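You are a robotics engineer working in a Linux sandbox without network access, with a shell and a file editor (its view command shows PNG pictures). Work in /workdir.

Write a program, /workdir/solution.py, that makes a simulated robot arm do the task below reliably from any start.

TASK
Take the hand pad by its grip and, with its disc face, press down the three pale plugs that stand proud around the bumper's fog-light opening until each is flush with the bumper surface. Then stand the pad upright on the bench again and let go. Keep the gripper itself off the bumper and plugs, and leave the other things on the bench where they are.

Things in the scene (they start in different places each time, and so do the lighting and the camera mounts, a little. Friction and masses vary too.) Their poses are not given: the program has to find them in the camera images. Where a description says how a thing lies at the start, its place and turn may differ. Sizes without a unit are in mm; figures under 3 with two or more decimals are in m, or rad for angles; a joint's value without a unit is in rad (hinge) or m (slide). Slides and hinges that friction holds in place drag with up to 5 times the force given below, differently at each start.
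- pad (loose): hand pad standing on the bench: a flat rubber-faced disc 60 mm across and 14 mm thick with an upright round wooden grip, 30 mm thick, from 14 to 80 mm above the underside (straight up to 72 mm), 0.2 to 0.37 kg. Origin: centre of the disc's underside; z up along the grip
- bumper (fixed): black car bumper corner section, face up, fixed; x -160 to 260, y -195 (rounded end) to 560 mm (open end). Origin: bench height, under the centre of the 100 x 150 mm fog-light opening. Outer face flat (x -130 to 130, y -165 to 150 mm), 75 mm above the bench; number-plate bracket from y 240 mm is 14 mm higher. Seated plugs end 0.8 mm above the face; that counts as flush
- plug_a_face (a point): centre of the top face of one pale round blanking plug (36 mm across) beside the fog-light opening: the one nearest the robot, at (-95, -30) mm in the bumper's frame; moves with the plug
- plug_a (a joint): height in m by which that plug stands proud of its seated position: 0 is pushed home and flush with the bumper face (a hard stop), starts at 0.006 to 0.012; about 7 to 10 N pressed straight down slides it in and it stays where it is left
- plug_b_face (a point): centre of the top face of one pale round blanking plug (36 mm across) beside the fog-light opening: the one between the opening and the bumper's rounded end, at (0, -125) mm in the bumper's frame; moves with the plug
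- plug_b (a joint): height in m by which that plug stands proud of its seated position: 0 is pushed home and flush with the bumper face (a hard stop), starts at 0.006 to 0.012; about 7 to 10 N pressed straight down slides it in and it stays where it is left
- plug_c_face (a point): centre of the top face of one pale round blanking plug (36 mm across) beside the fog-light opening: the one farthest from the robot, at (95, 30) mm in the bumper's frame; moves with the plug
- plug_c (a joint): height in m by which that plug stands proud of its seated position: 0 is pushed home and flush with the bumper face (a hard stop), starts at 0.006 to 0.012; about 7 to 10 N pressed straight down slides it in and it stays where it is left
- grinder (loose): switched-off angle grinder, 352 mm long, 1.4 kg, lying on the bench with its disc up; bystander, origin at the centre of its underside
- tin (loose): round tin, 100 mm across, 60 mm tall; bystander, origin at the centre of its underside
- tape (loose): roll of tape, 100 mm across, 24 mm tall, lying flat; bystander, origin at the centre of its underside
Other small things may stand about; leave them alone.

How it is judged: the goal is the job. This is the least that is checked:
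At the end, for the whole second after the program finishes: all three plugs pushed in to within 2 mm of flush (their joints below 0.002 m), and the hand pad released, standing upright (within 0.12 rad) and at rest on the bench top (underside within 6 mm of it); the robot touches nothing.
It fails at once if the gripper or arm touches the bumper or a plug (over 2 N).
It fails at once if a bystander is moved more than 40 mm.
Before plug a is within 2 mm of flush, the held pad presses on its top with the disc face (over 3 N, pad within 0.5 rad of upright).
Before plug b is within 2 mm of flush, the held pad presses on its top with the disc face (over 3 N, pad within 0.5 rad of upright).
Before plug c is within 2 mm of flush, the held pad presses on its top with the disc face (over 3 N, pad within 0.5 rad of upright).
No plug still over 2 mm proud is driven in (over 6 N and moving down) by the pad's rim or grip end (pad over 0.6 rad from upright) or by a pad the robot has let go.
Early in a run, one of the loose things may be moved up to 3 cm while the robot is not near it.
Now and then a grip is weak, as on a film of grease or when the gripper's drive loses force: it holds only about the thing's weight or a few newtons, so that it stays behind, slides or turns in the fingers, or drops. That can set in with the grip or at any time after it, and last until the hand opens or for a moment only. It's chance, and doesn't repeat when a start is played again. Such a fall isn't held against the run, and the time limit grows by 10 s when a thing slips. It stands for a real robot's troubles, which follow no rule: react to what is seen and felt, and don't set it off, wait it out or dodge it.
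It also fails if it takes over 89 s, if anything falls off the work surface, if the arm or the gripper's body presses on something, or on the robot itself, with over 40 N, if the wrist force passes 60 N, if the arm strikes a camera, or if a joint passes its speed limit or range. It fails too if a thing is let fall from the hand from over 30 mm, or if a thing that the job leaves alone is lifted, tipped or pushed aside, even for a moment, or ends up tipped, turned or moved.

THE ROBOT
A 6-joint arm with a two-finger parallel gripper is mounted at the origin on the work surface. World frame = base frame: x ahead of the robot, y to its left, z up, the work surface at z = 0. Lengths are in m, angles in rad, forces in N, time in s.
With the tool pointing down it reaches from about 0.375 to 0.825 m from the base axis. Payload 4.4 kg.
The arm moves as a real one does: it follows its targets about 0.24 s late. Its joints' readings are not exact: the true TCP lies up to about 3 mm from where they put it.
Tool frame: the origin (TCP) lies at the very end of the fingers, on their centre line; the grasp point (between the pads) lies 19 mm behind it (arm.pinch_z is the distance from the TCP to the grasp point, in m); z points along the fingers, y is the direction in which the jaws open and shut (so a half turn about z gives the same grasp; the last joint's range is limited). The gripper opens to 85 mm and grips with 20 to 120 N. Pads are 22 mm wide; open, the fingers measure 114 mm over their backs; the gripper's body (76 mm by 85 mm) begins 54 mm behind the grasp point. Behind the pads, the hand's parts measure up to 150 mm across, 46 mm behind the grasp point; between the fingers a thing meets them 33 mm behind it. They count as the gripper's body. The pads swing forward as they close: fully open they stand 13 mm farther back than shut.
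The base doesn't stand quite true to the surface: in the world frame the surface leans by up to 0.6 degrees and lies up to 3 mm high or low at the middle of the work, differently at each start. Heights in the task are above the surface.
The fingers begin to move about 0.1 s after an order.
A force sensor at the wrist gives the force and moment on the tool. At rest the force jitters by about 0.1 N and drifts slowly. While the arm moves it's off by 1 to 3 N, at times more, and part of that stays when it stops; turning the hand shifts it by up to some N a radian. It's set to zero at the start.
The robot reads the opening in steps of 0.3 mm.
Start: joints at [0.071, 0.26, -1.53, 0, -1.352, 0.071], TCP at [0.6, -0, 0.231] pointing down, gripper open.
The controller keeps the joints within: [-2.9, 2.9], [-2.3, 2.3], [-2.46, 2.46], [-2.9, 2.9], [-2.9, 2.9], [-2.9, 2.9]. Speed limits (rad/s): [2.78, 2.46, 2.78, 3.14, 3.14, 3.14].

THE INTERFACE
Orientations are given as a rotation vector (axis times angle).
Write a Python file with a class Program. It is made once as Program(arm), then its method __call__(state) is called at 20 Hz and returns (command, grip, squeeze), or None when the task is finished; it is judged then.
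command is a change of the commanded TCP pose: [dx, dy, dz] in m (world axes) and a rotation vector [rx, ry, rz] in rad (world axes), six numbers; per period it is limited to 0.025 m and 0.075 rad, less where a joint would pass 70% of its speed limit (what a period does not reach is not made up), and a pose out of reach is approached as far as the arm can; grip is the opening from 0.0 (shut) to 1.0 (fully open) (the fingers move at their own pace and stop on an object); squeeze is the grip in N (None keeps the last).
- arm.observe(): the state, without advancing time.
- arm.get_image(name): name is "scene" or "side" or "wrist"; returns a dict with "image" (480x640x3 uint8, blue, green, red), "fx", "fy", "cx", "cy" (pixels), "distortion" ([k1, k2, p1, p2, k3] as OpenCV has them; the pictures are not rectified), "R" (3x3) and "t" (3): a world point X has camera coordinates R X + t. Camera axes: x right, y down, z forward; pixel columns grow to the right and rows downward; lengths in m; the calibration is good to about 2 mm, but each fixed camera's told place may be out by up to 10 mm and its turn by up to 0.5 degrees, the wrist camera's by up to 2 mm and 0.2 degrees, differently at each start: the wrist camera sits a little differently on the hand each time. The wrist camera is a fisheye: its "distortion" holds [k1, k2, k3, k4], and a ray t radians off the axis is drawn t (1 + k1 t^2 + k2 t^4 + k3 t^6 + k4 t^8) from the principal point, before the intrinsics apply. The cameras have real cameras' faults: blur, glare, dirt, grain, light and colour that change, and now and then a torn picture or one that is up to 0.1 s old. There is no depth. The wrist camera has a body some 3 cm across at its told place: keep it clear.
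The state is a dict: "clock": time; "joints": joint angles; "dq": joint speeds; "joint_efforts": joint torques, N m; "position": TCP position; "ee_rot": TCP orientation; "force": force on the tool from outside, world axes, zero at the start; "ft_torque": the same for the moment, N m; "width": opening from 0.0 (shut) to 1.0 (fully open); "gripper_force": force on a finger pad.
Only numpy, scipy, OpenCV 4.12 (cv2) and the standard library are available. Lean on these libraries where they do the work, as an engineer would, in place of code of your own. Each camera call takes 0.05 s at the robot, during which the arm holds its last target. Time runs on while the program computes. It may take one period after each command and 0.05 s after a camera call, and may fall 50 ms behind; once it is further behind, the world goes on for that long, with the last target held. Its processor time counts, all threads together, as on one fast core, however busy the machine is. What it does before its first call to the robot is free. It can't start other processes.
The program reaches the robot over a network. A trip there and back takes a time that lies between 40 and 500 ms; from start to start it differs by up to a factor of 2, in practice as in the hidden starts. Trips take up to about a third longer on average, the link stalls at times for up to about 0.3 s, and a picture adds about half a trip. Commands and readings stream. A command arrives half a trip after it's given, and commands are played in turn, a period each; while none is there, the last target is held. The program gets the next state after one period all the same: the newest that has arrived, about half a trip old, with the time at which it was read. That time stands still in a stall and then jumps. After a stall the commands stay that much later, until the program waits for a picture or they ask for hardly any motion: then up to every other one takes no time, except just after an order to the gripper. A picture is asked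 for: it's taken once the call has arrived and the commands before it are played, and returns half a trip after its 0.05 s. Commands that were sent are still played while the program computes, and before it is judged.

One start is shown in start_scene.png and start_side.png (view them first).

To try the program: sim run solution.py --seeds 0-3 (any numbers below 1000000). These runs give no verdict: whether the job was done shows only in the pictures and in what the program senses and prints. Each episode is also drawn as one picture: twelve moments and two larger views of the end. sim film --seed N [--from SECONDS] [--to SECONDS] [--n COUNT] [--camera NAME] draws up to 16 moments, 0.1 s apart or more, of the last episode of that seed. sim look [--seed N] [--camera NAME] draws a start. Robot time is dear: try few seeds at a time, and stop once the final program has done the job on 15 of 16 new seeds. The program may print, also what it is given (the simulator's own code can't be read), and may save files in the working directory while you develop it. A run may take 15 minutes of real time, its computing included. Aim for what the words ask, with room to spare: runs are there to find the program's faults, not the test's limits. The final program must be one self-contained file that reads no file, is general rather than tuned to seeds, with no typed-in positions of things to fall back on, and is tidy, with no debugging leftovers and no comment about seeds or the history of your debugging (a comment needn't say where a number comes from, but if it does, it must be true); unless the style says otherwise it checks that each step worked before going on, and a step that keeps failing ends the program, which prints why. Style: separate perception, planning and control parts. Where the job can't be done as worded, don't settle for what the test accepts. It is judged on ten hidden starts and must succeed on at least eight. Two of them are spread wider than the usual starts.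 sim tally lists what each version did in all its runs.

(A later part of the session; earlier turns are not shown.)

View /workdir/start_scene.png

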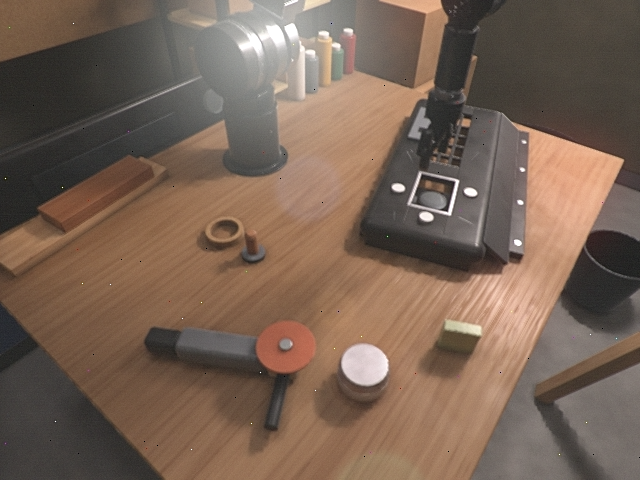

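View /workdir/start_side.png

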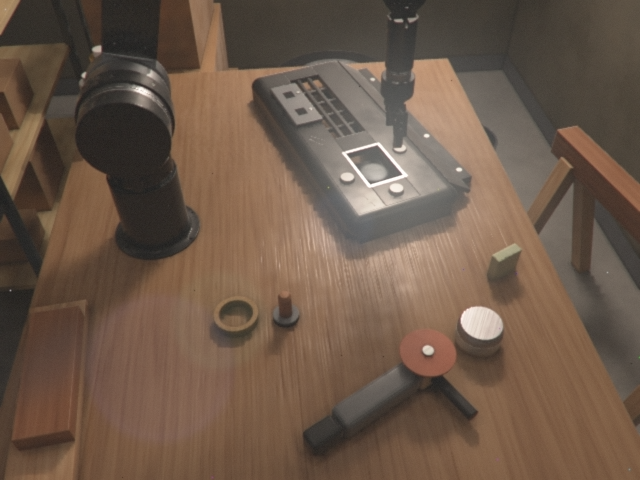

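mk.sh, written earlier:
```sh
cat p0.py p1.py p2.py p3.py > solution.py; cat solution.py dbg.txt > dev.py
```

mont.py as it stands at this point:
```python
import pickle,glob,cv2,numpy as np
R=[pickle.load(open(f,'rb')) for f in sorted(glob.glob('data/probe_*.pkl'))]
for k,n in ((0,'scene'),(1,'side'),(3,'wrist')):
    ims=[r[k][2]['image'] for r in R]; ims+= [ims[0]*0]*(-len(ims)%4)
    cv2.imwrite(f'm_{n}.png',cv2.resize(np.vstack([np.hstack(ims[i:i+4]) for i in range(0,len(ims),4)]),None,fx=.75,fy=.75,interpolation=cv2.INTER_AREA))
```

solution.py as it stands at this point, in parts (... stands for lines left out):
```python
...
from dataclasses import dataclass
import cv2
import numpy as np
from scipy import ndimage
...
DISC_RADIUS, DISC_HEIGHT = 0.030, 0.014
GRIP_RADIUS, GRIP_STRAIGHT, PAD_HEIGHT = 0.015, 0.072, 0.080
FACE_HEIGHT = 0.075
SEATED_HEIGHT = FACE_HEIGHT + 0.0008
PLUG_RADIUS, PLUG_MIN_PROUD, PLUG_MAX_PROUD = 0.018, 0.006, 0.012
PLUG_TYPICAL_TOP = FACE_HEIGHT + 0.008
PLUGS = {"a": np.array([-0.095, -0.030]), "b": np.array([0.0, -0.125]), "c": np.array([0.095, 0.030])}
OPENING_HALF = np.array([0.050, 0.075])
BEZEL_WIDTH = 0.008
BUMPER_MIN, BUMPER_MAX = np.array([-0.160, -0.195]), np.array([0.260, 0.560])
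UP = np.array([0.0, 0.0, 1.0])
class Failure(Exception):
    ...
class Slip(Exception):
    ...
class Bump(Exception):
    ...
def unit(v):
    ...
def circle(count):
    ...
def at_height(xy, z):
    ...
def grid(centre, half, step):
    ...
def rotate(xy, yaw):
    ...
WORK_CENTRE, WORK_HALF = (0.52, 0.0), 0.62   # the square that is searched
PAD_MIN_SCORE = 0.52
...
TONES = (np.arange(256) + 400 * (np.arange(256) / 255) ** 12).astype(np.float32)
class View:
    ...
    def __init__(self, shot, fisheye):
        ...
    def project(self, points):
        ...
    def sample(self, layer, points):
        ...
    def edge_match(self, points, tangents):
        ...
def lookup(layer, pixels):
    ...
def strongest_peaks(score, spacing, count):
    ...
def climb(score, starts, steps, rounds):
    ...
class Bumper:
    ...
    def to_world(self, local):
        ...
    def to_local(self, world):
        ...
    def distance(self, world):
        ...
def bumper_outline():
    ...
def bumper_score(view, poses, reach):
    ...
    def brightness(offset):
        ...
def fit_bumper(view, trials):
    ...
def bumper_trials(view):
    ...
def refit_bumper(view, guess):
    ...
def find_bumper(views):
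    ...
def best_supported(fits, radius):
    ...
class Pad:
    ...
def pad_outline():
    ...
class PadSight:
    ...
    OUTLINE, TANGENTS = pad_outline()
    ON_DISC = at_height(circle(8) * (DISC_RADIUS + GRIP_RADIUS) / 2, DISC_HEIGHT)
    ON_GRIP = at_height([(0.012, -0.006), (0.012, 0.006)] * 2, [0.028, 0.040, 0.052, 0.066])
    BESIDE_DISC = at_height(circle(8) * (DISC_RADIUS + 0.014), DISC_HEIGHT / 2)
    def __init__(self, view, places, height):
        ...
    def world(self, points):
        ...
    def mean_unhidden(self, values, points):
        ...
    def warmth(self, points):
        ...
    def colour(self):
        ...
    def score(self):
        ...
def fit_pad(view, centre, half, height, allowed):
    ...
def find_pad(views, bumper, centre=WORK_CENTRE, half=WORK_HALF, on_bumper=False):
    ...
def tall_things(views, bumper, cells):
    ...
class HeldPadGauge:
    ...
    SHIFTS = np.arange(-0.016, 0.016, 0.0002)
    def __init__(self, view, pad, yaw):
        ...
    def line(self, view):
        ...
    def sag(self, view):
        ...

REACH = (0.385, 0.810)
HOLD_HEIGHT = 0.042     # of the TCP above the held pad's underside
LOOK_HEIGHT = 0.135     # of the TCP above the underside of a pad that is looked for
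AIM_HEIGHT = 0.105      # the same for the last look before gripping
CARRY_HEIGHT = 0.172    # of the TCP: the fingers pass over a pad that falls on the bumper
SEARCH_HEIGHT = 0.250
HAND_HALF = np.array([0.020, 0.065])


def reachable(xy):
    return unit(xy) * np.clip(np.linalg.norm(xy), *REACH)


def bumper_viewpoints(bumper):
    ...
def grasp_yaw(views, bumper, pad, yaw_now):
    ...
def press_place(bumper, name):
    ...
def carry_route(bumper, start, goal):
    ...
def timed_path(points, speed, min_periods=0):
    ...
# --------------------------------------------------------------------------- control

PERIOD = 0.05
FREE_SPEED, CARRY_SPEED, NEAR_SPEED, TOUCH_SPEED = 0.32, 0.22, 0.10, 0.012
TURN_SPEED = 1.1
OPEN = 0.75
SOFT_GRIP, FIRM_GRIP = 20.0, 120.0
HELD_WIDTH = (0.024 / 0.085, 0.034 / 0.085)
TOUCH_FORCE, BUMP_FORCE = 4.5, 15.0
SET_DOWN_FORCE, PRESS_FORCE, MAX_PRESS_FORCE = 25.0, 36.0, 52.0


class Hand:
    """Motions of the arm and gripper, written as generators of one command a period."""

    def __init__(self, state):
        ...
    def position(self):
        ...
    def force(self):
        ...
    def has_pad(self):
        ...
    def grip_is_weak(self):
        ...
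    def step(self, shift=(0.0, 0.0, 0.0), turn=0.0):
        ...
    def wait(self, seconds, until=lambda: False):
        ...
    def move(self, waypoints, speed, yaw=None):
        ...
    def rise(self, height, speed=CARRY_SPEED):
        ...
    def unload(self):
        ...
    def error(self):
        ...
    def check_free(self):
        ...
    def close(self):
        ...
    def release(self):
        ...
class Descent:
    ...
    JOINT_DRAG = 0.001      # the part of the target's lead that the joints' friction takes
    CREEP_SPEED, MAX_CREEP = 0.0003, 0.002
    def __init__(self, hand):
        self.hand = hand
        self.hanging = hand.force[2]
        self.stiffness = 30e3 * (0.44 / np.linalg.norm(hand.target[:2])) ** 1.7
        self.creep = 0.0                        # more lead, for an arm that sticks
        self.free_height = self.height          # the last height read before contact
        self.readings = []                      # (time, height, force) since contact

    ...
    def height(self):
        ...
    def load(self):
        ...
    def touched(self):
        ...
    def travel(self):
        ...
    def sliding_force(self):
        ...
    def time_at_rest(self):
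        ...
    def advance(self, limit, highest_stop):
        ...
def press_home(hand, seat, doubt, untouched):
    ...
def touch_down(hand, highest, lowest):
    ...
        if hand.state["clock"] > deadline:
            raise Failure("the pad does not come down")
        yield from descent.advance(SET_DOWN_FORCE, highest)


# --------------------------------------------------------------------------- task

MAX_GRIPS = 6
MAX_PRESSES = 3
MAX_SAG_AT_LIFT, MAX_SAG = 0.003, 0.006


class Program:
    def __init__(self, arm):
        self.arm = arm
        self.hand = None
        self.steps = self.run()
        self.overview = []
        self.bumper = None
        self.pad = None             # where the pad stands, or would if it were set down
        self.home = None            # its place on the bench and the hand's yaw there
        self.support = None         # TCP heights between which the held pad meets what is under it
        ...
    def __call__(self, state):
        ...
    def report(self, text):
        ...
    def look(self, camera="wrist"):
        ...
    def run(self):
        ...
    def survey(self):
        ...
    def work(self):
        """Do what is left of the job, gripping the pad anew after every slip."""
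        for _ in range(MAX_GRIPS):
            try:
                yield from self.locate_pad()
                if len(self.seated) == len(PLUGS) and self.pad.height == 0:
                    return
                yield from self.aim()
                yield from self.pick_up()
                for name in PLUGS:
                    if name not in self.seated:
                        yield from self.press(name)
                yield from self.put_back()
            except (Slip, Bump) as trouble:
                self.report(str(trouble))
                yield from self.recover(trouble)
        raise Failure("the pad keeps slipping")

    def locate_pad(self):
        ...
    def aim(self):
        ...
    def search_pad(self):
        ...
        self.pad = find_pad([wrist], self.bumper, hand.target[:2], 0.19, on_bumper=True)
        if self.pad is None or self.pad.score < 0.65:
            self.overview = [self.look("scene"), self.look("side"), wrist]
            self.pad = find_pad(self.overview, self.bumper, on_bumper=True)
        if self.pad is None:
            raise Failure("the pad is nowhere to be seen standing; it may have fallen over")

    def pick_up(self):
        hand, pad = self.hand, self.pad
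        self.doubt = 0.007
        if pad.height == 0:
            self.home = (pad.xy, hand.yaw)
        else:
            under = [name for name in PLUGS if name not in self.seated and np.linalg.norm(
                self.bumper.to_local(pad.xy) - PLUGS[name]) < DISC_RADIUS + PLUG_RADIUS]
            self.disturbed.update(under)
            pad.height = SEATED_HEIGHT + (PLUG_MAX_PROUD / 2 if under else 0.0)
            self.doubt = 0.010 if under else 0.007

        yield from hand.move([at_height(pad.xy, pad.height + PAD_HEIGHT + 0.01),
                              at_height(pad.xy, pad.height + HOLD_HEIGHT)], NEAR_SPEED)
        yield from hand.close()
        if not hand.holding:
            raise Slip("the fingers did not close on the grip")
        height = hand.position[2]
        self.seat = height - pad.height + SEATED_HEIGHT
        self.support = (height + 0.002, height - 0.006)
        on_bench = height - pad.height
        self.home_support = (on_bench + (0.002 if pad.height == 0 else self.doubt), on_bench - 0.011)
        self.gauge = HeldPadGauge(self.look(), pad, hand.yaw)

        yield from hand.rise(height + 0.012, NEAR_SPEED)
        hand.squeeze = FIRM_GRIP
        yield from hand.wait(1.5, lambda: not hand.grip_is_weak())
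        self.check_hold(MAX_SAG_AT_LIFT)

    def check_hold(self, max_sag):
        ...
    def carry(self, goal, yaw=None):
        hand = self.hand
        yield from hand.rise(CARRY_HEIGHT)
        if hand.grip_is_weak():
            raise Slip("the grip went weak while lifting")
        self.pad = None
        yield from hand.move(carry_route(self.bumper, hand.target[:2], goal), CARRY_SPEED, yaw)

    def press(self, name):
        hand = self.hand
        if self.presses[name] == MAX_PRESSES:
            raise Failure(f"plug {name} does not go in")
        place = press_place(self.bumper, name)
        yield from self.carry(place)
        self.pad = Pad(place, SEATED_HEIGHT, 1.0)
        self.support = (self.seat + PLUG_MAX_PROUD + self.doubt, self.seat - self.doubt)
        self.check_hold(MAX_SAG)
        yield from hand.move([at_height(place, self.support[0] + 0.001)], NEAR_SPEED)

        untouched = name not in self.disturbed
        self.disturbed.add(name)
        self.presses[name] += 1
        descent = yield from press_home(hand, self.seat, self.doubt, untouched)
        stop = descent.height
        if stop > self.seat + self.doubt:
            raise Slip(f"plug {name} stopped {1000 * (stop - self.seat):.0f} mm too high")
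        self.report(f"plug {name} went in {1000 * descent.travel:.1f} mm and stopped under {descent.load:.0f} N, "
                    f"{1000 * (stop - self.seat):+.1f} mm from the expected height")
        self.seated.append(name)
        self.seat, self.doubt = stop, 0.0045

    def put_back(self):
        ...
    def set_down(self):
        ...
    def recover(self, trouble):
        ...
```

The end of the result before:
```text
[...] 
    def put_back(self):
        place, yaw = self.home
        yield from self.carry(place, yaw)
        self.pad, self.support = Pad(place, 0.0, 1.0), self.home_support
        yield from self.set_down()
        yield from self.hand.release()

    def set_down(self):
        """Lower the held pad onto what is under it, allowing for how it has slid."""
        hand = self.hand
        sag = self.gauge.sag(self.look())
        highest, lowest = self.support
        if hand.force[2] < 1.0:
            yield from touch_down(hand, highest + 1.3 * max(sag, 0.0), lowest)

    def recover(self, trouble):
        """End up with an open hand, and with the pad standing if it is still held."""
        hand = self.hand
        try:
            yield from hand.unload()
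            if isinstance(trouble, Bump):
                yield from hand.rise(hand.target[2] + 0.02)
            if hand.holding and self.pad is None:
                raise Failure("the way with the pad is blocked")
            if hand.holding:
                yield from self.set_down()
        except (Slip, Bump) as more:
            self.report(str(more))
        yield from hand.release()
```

```bash
cd /workdir; python3 - <<'E'
s=open('p3.py').read()
s=s.replace("MAX_GRIPS = 6\nMAX_PRESSES = 3\nMAX_SAG_AT_LIFT, MAX_SAG = 0.003, 0.006\n","MAX_TROUBLES = 5\nMAX_PRESSES = 3     # of one plug\nMAX_SAG_AT_LIFT, MAX_SAG = 0.003, 0.006\n")
s=s.replace("        for _ in range(MAX_GRIPS):\n","        troubles = 0\n        while troubles < MAX_TROUBLES:\n")
s=s.replace("                self.report(str(trouble))\n","                troubles += 1\n                self.report(str(trouble))\n")
s=s.replace('"the pad keeps slipping"','"the pad keeps slipping or the hand keeps meeting things"')
s=s.replace("    def pick_up(self):\n",'    def pick_up(self):\n        """Grip the pad, lift it clear, grip it firmly and check that it came along."""\n')
s=s.replace("    def press(self, name):\n",'    def press(self, name):\n        """Carry the pad over a plug, press, and check the height at which it stopped."""\n')
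s=s.replace("class Program:\n",'class Program:\n    """The sequence of the job; each call advances it by one period."""\n\n')
open('p3.py','w').write(s)
s=open('p2.py').read()
s=s.replace("        self.stiffness = 30e3","        # N/m; the arm is softer the farther it reaches.\n        self.stiffness = 30e3")
s=s.replace("HAND_HALF = np.array([0.020, 0.065])\n","HAND_HALF = np.array([0.020, 0.065])    # half the footprint of the open fingers\n")
s=s.replace("HELD_WIDTH = (0.024 / 0.085, 0.034 / 0.085)\n","HELD_WIDTH = (0.024 / 0.085, 0.034 / 0.085)     # openings that mean the pad's grip is held\n")
open('p2.py','w').write(s)
import numpy as np,cv2,time,pickle,glob
from solution import *
im=pickle.load(open(glob.glob('data/probe_*')[0],'rb'))[0][2]; v=View(im,False); X=np.random.rand(300000,3)*.3+[.4,-.2,0]
t=time.time(); a=v.project(X); t1=time.time(); b=cv2.projectPoints(X,cv2.Rodrigues(v.rotation)[0],v.shift,np.array([[im['fx'],0,im['cx']],[0,im['fy'],im['cy']],[0,0,1]]),v.distortion)[0][:,0]; print(t1-t,time.time()-t1,abs(a-b).max())
E
sh mk.sh; md5sum solution.py; sim run solution.py --seeds 100-103 | grep -v -e drawn -e printed;  sim run solution.py --seeds 104-107 | grep -v -e drawn -e printed
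```

```text
0.05033540725708008 0.23467159271240234 1.5258757230185438e-05
8472b51e4249e5e35ac30e376f939aaf  solution.py
seed 100: ran (49.99 s, 0.47 s of it while the program computed)
  peaks (forces smoothed over 0.04 s; joint_speed as a share of its limit): {'wrist_N': 33.95, 'joint_speed': 0.24}
      3.1 s  bumper at [0.52  0.218], turned 0.03, fit 0.98
      6.7 s  pad at [ 0.527 -0.396], height 0.000, fit 0.89
     22.8 s  plug a went in 12.4 mm and stopped under 23 N, +0.8 mm from the expected height
     30.7 s  plug b went in 12.8 mm and stopped under 21 N, -0.6 mm from the expected height
     37.6 s  plug c went in 9.0 mm and stopped under 25 N, -0.8 mm from the expected height
     48.2 s  pad at [ 0.527 -0.395], height 0.000, fit 0.86
     48.2 s  done: three plugs seated, the pad stands on the bench
seed 101: ran (47.75 s, 0.49 s of it while the program computed)
  peaks (forces smoothed over 0.04 s; joint_speed as a share of its limit): {'wrist_N': 37.63, 'joint_speed': 0.21}
      0.0 s  bumper at [0.592 0.101], turned 0.47, fit 0.81
      3.8 s  pad at [ 0.448 -0.191], height 0.000, fit 0.85
     20.5 s  plug a went in 9.2 mm and stopped under 23 N, +0.3 mm from the expected height
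     27.8 s  plug b went in 9.6 mm and stopped under 24 N, +1.2 mm from the expected height
     35.2 s  plug c went in 6.7 mm and stopped under 21 N, -0.6 mm from the expected height
     45.9 s  pad at [ 0.424 -0.188], height 0.000, fit 0.86
     45.9 s  done: three plugs seated, the pad stands on the bench
seed 102: ran (50.38 s, 0.48 s of it while the program computed)
  peaks (forces smoothed over 0.04 s; joint_speed as a share of its limit): {'wrist_N': 34.88, 'joint_speed': 0.26}
      3.3 s  bumper at [0.534 0.176], turned -0.26, fit 0.91
      6.6 s  pad at [ 0.492 -0.34 ], height 0.000, fit 0.90
     23.7 s  plug a went in 12.4 mm and stopped under 22 N, +3.4 mm from the expected height
     30.9 s  plug b went in 7.6 mm and stopped under 32 N, -0.8 mm from the expected height
     38.4 s  plug c went in 10.2 mm and stopped under 28 N, +0.6 mm from the expected height
     48.5 s  pad at [ 0.491 -0.339], height 0.000, fit 0.90
     48.5 s  done: three plugs seated, the pad stands on the bench
seed 103: ran (49.18 s, 0.53 s of it while the program computed)
  peaks (forces smoothed over 0.04 s; joint_speed as a share of its limit): {'wrist_N': 33.88, 'joint_speed': 0.2}
      0.0 s  bumper at [ 0.579 -0.005], turned -0.23, fit 0.99
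      4.7 s  pad at [ 0.414 -0.486], height 0.000, fit 0.87
     21.0 s  plug a went in 7.5 mm and stopped under 32 N, +1.1 mm from the expected height
     28.2 s  plug b went in 6.8 mm and stopped under 21 N, +0.2 mm from the expected height
     36.5 s  plug c went in 12.0 mm and stopped under 22 N, +0.5 mm from the expected height
     47.3 s  pad at [ 0.412 -0.487], height 0.000, fit 0.86
     47.3 s  done: three plugs seated, the pad stands on the bench
4 run
seed 104: ran (43.16 s, 0.47 s of it while the program computed)
  peaks (forces smoothed over 0.04 s; joint_speed as a share of its limit): {'wrist_N': 36.59, 'joint_speed': 0.24}
      0.0 s  bumper at [0.559 0.089], turned -0.08, fit 0.95
      3.8 s  pad at [ 0.545 -0.227], height 0.000, fit 0.86
     17.7 s  plug a went in 9.8 mm and stopped under 27 N, +2.3 mm from the expected height
     24.6 s  plug b went in 8.0 mm and stopped under 29 N, -1.1 mm from the expected height
     31.9 s  plug c went in 11.1 mm and stopped under 21 N, +0.2 mm from the expected height
     41.4 s  pad at [ 0.546 -0.226], height 0.000, fit 0.86
     41.4 s  done: three plugs seated, the pad stands on the bench
seed 105: ran (47.1 s, 0.53 s of it while the program computed)
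  peaks (forces smoothed over 0.04 s; joint_speed as a share of its limit): {'wrist_N': 35.2, 'joint_speed': 0.23}
      2.8 s  bumper at [0.583 0.174], turned 0.16, fit 0.93
      5.6 s  pad at [ 0.444 -0.288], height 0.000, fit 0.87
     21.0 s  plug a went in 10.9 mm and stopped under 24 N, -0.3 mm from the expected height
     28.3 s  plug b went in 10.2 mm and stopped under 21 N, -0.5 mm from the expected height
     35.4 s  plug c went in 11.5 mm and stopped under 22 N, -0.6 mm from the expected height
     45.4 s  pad at [ 0.443 -0.291], height 0.000, fit 0.89
     45.4 s  done: three plugs seated, the pad stands on the bench
seed 106: ran (43.13 s, 0.43 s of it while the program computed)
  peaks (forces smoothed over 0.04 s; joint_speed as a share of its limit): {'wrist_N': 37.29, 'joint_speed': 0.2}
      0.0 s  bumper at [0.537 0.149], turned -0.09, fit 0.93
      3.3 s  pad at [ 0.525 -0.266], height 0.000, fit 0.90
     18.2 s  plug a went in 6.9 mm and stopped under 22 N, +2.1 mm from the expected height
     25.2 s  plug b went in 7.7 mm and stopped under 24 N, -0.2 mm from the expected height
     31.9 s  plug c went in 9.2 mm and stopped under 22 N, +1.4 mm from the expected height
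     41.4 s  pad at [ 0.551 -0.275], height 0.000, fit 0.89
     41.4 s  done: three plugs seated, the pad stands on the bench
seed 107: ran (44.18 s, 0.52 s of it while the program computed)
  peaks (forces smoothed over 0.04 s; joint_speed as a share of its limit): {'wrist_N': 34.52, 'joint_speed': 0.21}
      0.0 s  bumper at [0.604 0.138], turned 0.57, fit 0.83
      3.8 s  pad at [ 0.432 -0.344], height 0.000, fit 0.89
     17.5 s  plug a went in 8.6 mm and stopped under 22 N, -1.3 mm from the expected height
     24.6 s  plug b went in 12.0 mm and stopped under 22 N, -0.5 mm from the expected height
     31.5 s  plug c went in 9.6 mm and stopped under 21 N, -0.6 mm from the expected height
     42.5 s  pad at [ 0.431 -0.345], height 0.000, fit 0.89
     42.5 s  done: three plugs seated, the pad stands on the bench
4 run
```

```bash
cd /workdir; sim run solution.py --seeds 108-111 | grep -v -e drawn -e printed;  sim run solution.py --seeds 112-115 | grep -v -e drawn -e printed
python3 - <<'E'
import cv2,glob,os,numpy as np
o=[]
for s in range(100,116):
    im=cv2.imread(max(glob.glob(f'pics/film_*_{s}.png'),key=os.path.getmtime))
    c=cv2.resize(im[760:1080,770:1110],(480,452),interpolation=cv2.INTER_CUBIC); cv2.putText(c,str(s),(5,25),0,.8,(0,255,0),2); o.append(c)
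cv2.imwrite('m.png',np.vstack([np.hstack(o[i:i+4]) for i in range(0,16,4)]))
E
```

View /workdir/m.png

```text
seed 108: ran (41.73 s, 0.53 s of it while the program computed)
  peaks (forces smoothed over 0.04 s; joint_speed as a share of its limit): {'wrist_N': 43.9, 'joint_speed': 0.2}
      0.0 s  bumper at [0.566 0.091], turned 0.26, fit 0.80
      3.8 s  pad at [ 0.435 -0.422], height 0.000, fit 0.86
     17.1 s  plug a went in 7.2 mm and stopped under 27 N, +2.9 mm from the expected height
     23.4 s  plug b went in 10.5 mm and stopped under 24 N, +0.5 mm from the expected height
     29.7 s  plug c went in 7.1 mm and stopped under 22 N, +1.2 mm from the expected height
     40.0 s  pad at [ 0.434 -0.422], height 0.000, fit 0.86
     40.0 s  done: three plugs seated, the pad stands on the bench
seed 109: ran (49.74 s, 0.49 s of it while the program computed)
  peaks (forces smoothed over 0.04 s; joint_speed as a share of its limit): {'wrist_N': 34.87, 'joint_speed': 0.2}
      0.0 s  bumper at [0.556 0.144], turned -0.20, fit 0.77
      4.1 s  pad at [ 0.54  -0.285], height 0.000, fit 0.91
     21.4 s  plug a went in 9.6 mm and stopped under 23 N, -3.8 mm from the expected height
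     28.6 s  plug b went in 7.2 mm and stopped under 21 N, +1.3 mm from the expected height
     37.0 s  plug c went in 10.5 mm and stopped under 21 N, -0.9 mm from the expected height
     47.7 s  pad at [ 0.54  -0.286], height 0.000, fit 0.91
     47.7 s  done: three plugs seated, the pad stands on the bench
seed 110: ran (50.47 s, 0.47 s of it while the program computed)
  peaks (forces smoothed over 0.04 s; joint_speed as a share of its limit): {'wrist_N': 35.28, 'joint_speed': 0.4}
      5.2 s  bumper at [0.507 0.1  ], turned -0.13, fit 0.97
      8.2 s  pad at [ 0.515 -0.218], height 0.000, fit 0.90
     24.0 s  plug a went in 11.3 mm and stopped under 22 N, +0.2 mm from the expected height
     32.1 s  plug b went in 12.4 mm and stopped under 24 N, +0.4 mm from the expected height
     39.1 s  plug c went in 9.1 mm and stopped under 25 N, +1.2 mm from the expected height
     48.7 s  pad at [ 0.515 -0.221], height 0.000, fit 0.90
     48.7 s  done: three plugs seated, the pad stands on the bench
seed 111: ran (48.38 s, 0.54 s of it while the program computed)
  peaks (forces smoothed over 0.04 s; joint_speed as a share of its limit): {'wrist_N': 36.36, 'joint_speed': 0.21}
      0.0 s  bumper at [ 0.61  -0.024], turned 0.16, fit 0.99
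      4.1 s  pad at [ 0.422 -0.426], height 0.000, fit 0.91
     21.1 s  plug a went in 11.5 mm and stopped under 21 N, -1.2 mm from the expected height
     28.1 s  plug b went in 9.9 mm and stopped under 24 N, +0.0 mm from the expected height
     36.0 s  plug c went in 12.2 mm and stopped under 31 N, -0.9 mm from the expected height
     46.5 s  pad at [ 0.396 -0.413], height 0.000, fit 0.91
     46.5 s  done: three plugs seated, the pad stands on the bench
4 run
seed 112: ran (45.43 s, 0.42 s of it while the program computed)
  peaks (forces smoothed over 0.04 s; joint_speed as a share of its limit): {'wrist_N': 33.36, 'joint_speed': 0.28}
      2.9 s  bumper at [0.498 0.187], turned -0.22, fit 0.98
      5.8 s  pad at [ 0.427 -0.306], height 0.000, fit 0.90
     19.9 s  plug a went in 7.6 mm and stopped under 24 N, -2.0 mm from the expected height
     26.8 s  plug b went in 8.1 mm and stopped under 24 N, +0.9 mm from the expected height
     33.6 s  plug c went in 7.8 mm and stopped under 24 N, +0.0 mm from the expected height
     43.7 s  pad at [ 0.426 -0.306], height 0.000, fit 0.92
     43.7 s  done: three plugs seated, the pad stands on the bench
seed 113: ran (46.15 s, 0.45 s of it while the program computed)
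  peaks (forces smoothed over 0.04 s; joint_speed as a share of its limit): {'wrist_N': 38.16, 'joint_speed': 0.2}
      0.0 s  bumper at [0.579 0.084], turned -0.05, fit 0.93
      3.7 s  pad at [ 0.594 -0.245], height 0.000, fit 0.87
     20.0 s  plug a went in 11.8 mm and stopped under 21 N, +1.8 mm from the expected height
     26.9 s  plug b went in 7.8 mm and stopped under 30 N, -0.7 mm from the expected height
     34.9 s  plug c went in 12.5 mm and stopped under 26 N, +0.2 mm from the expected height
     44.3 s  pad at [ 0.594 -0.245], height 0.000, fit 0.87
     44.3 s  done: three plugs seated, the pad stands on the bench
seed 114: ran (50.48 s, 0.57 s of it while the program computed)
  peaks (forces smoothed over 0.04 s; joint_speed as a share of its limit): {'wrist_N': 35.92, 'joint_speed': 0.21}
      0.0 s  bumper at [0.553 0.127], turned 0.66, fit 0.88
      4.2 s  pad at [ 0.38  -0.422], height 0.000, fit 0.87
     21.2 s  plug a went in 9.2 mm and stopped under 22 N, -2.1 mm from the expected height
     29.7 s  plug b went in 15.5 mm and stopped under 21 N, +0.6 mm from the expected height
     37.3 s  plug c went in 8.9 mm and stopped under 26 N, -1.3 mm from the expected height
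     48.7 s  pad at [ 0.381 -0.451], height 0.000, fit 0.87
     48.7 s  done: three plugs seated, the pad stands on the bench
seed 115: ran (52.28 s, 0.47 s of it while the program computed)
  peaks (forces smoothed over 0.04 s; joint_speed as a share of its limit): {'wrist_N': 38.34, 'joint_speed': 0.2}
      0.0 s  bumper at [0.53  0.116], turned -0.29, fit 0.88
      4.8 s  pad at [ 0.442 -0.474], height 0.000, fit 0.88
     23.3 s  plug a went in 7.9 mm and stopped under 21 N, -1.2 mm from the expected height
     31.3 s  plug b went in 9.0 mm and stopped under 22 N, +0.0 mm from the expected height
     39.6 s  plug c went in 12.2 mm and stopped under 23 N, -1.0 mm from the expected height
     50.4 s  pad at [ 0.424 -0.49 ], height 0.000, fit 0.86
     50.4 s  done: three plugs seated, the pad stands on the bench
4 run
```

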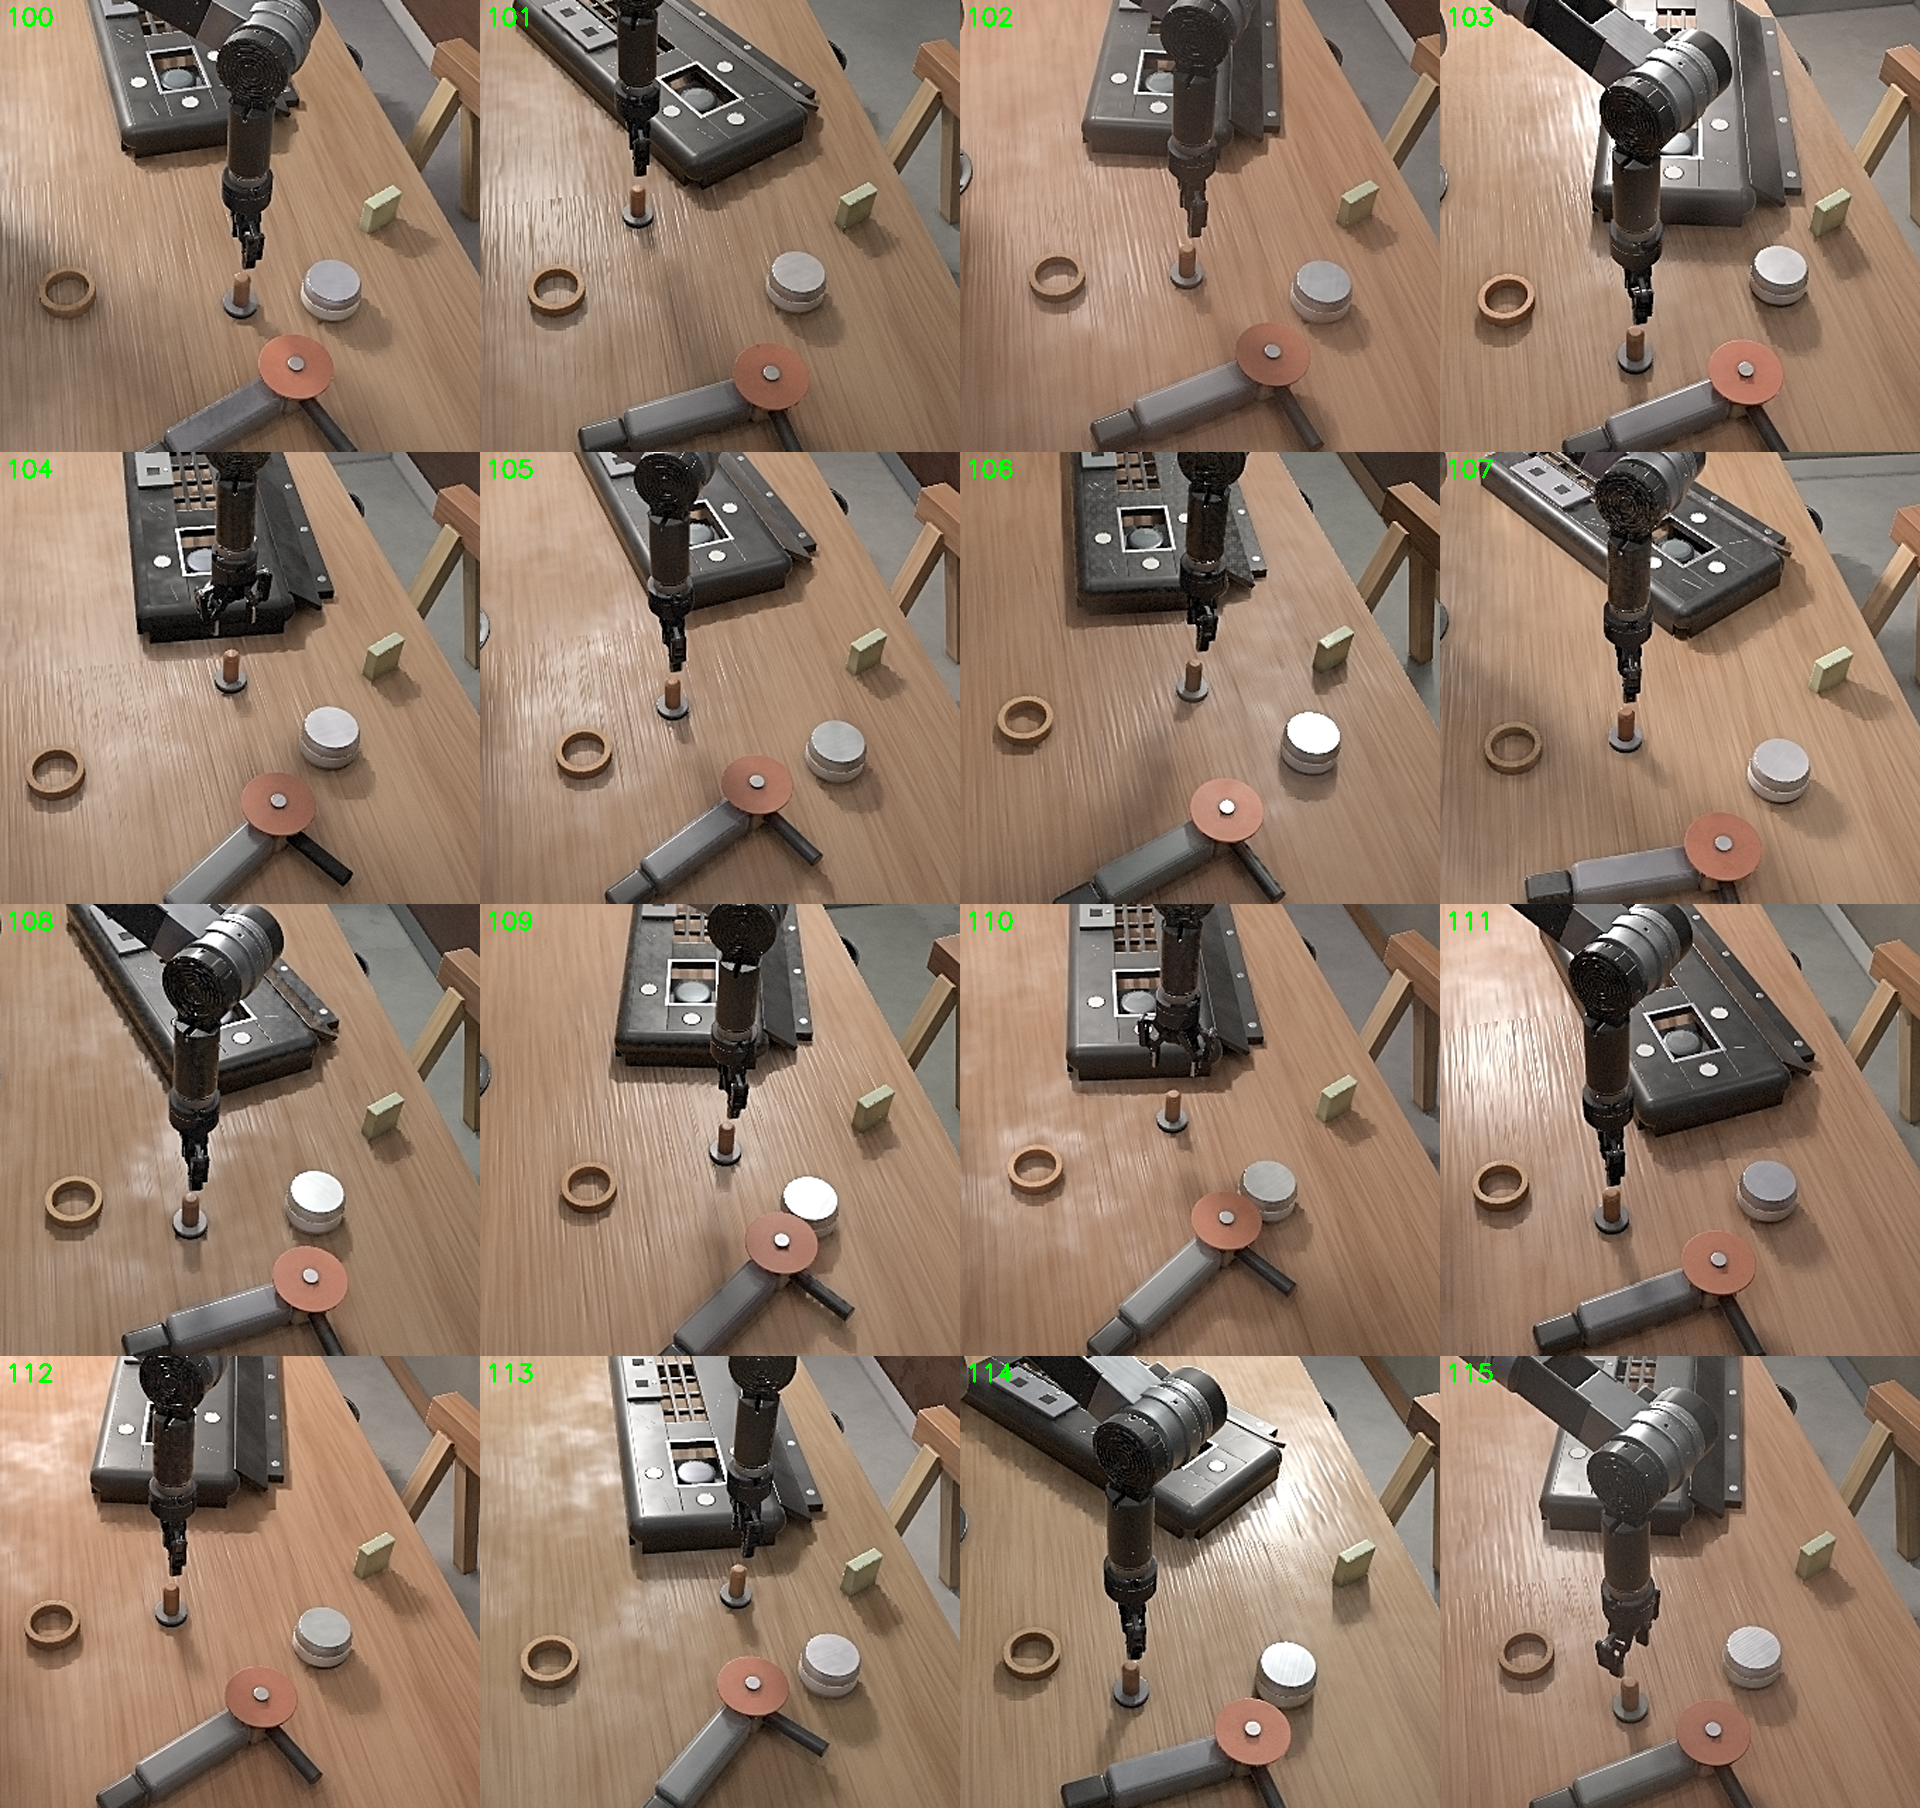

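```bash
cd /workdir; p=$(sim film --seed 115 --from 4.0 --to 8.5 --n 16 --camera side | awk '{print $2}'); cp $p m.png; sim tally; md5sum solution.py; grep -n -i -E "seed|pickle|open\(|debug" solution.py; python3 -m pyflakes solution.py 2>&1 | head; wc -l solution.py
```

View /workdir/m.png

```text
version 1, probe.py: 3 runs, on seeds 0-2; peak wrist force 1 N, highest fall 0 mm, largest shift of a thing to be left alone 0 mm
version 2, probe2.py: 12 runs, on seeds 3-14; peak wrist force 1 N, highest fall 0 mm, largest shift of a thing to be left alone 0 mm
version 3, probe3.py: 2 runs, on seeds 9-10; peak wrist force 61 N, highest fall 0 mm, largest shift of a thing to be left alone 0 mm
version 4, probe3.py: 1 runs, on seeds 10; peak wrist force 74 N, highest fall 0 mm, largest shift of a thing to be left alone 0 mm
version 5, probe3.py: 1 runs, on seeds 10; peak wrist force 47 N, highest fall 2 mm, largest shift of a thing to be left alone 0 mm
version 6, dev.py: 3 runs, on seeds 0-2; peak wrist force 47 N, highest fall 0 mm, largest shift of a thing to be left alone 0 mm
version 7, dev.py: 4 runs, on seeds 0,3-5; peak wrist force 55 N, highest fall 0 mm, largest shift of a thing to be left alone 0 mm
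version 8, dev.py: 4 runs, on seeds 0,6-8; peak wrist force 45 N, highest fall 0 mm, largest shift of a thing to be left alone 0 mm
version 9, inj.py: 2 runs, on seeds 11-12; peak wrist force 38 N, highest fall 0 mm, largest shift of a thing to be left alone 0 mm
version 10, dev.py: 4 runs, on seeds 20-23; peak wrist force 41 N, highest fall 0 mm, largest shift of a thing to be left alone 0 mm
version 11, solution.py as it stands: 16 runs, on seeds 100-115; peak wrist force 44 N, highest fall 0 mm, largest shift of a thing to be left alone 0 mm
8472b51e4249e5e35ac30e376f939aaf  solution.py
895 solution.py
```

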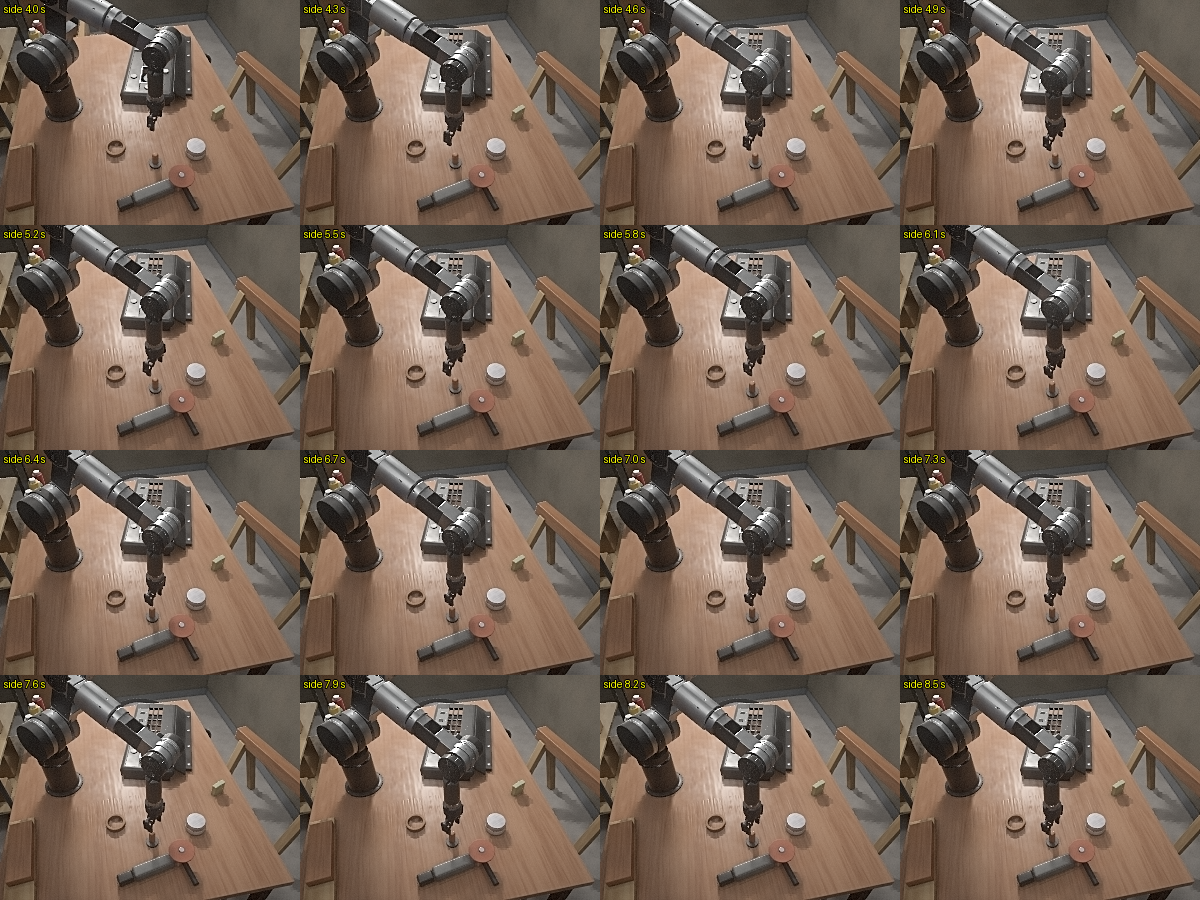

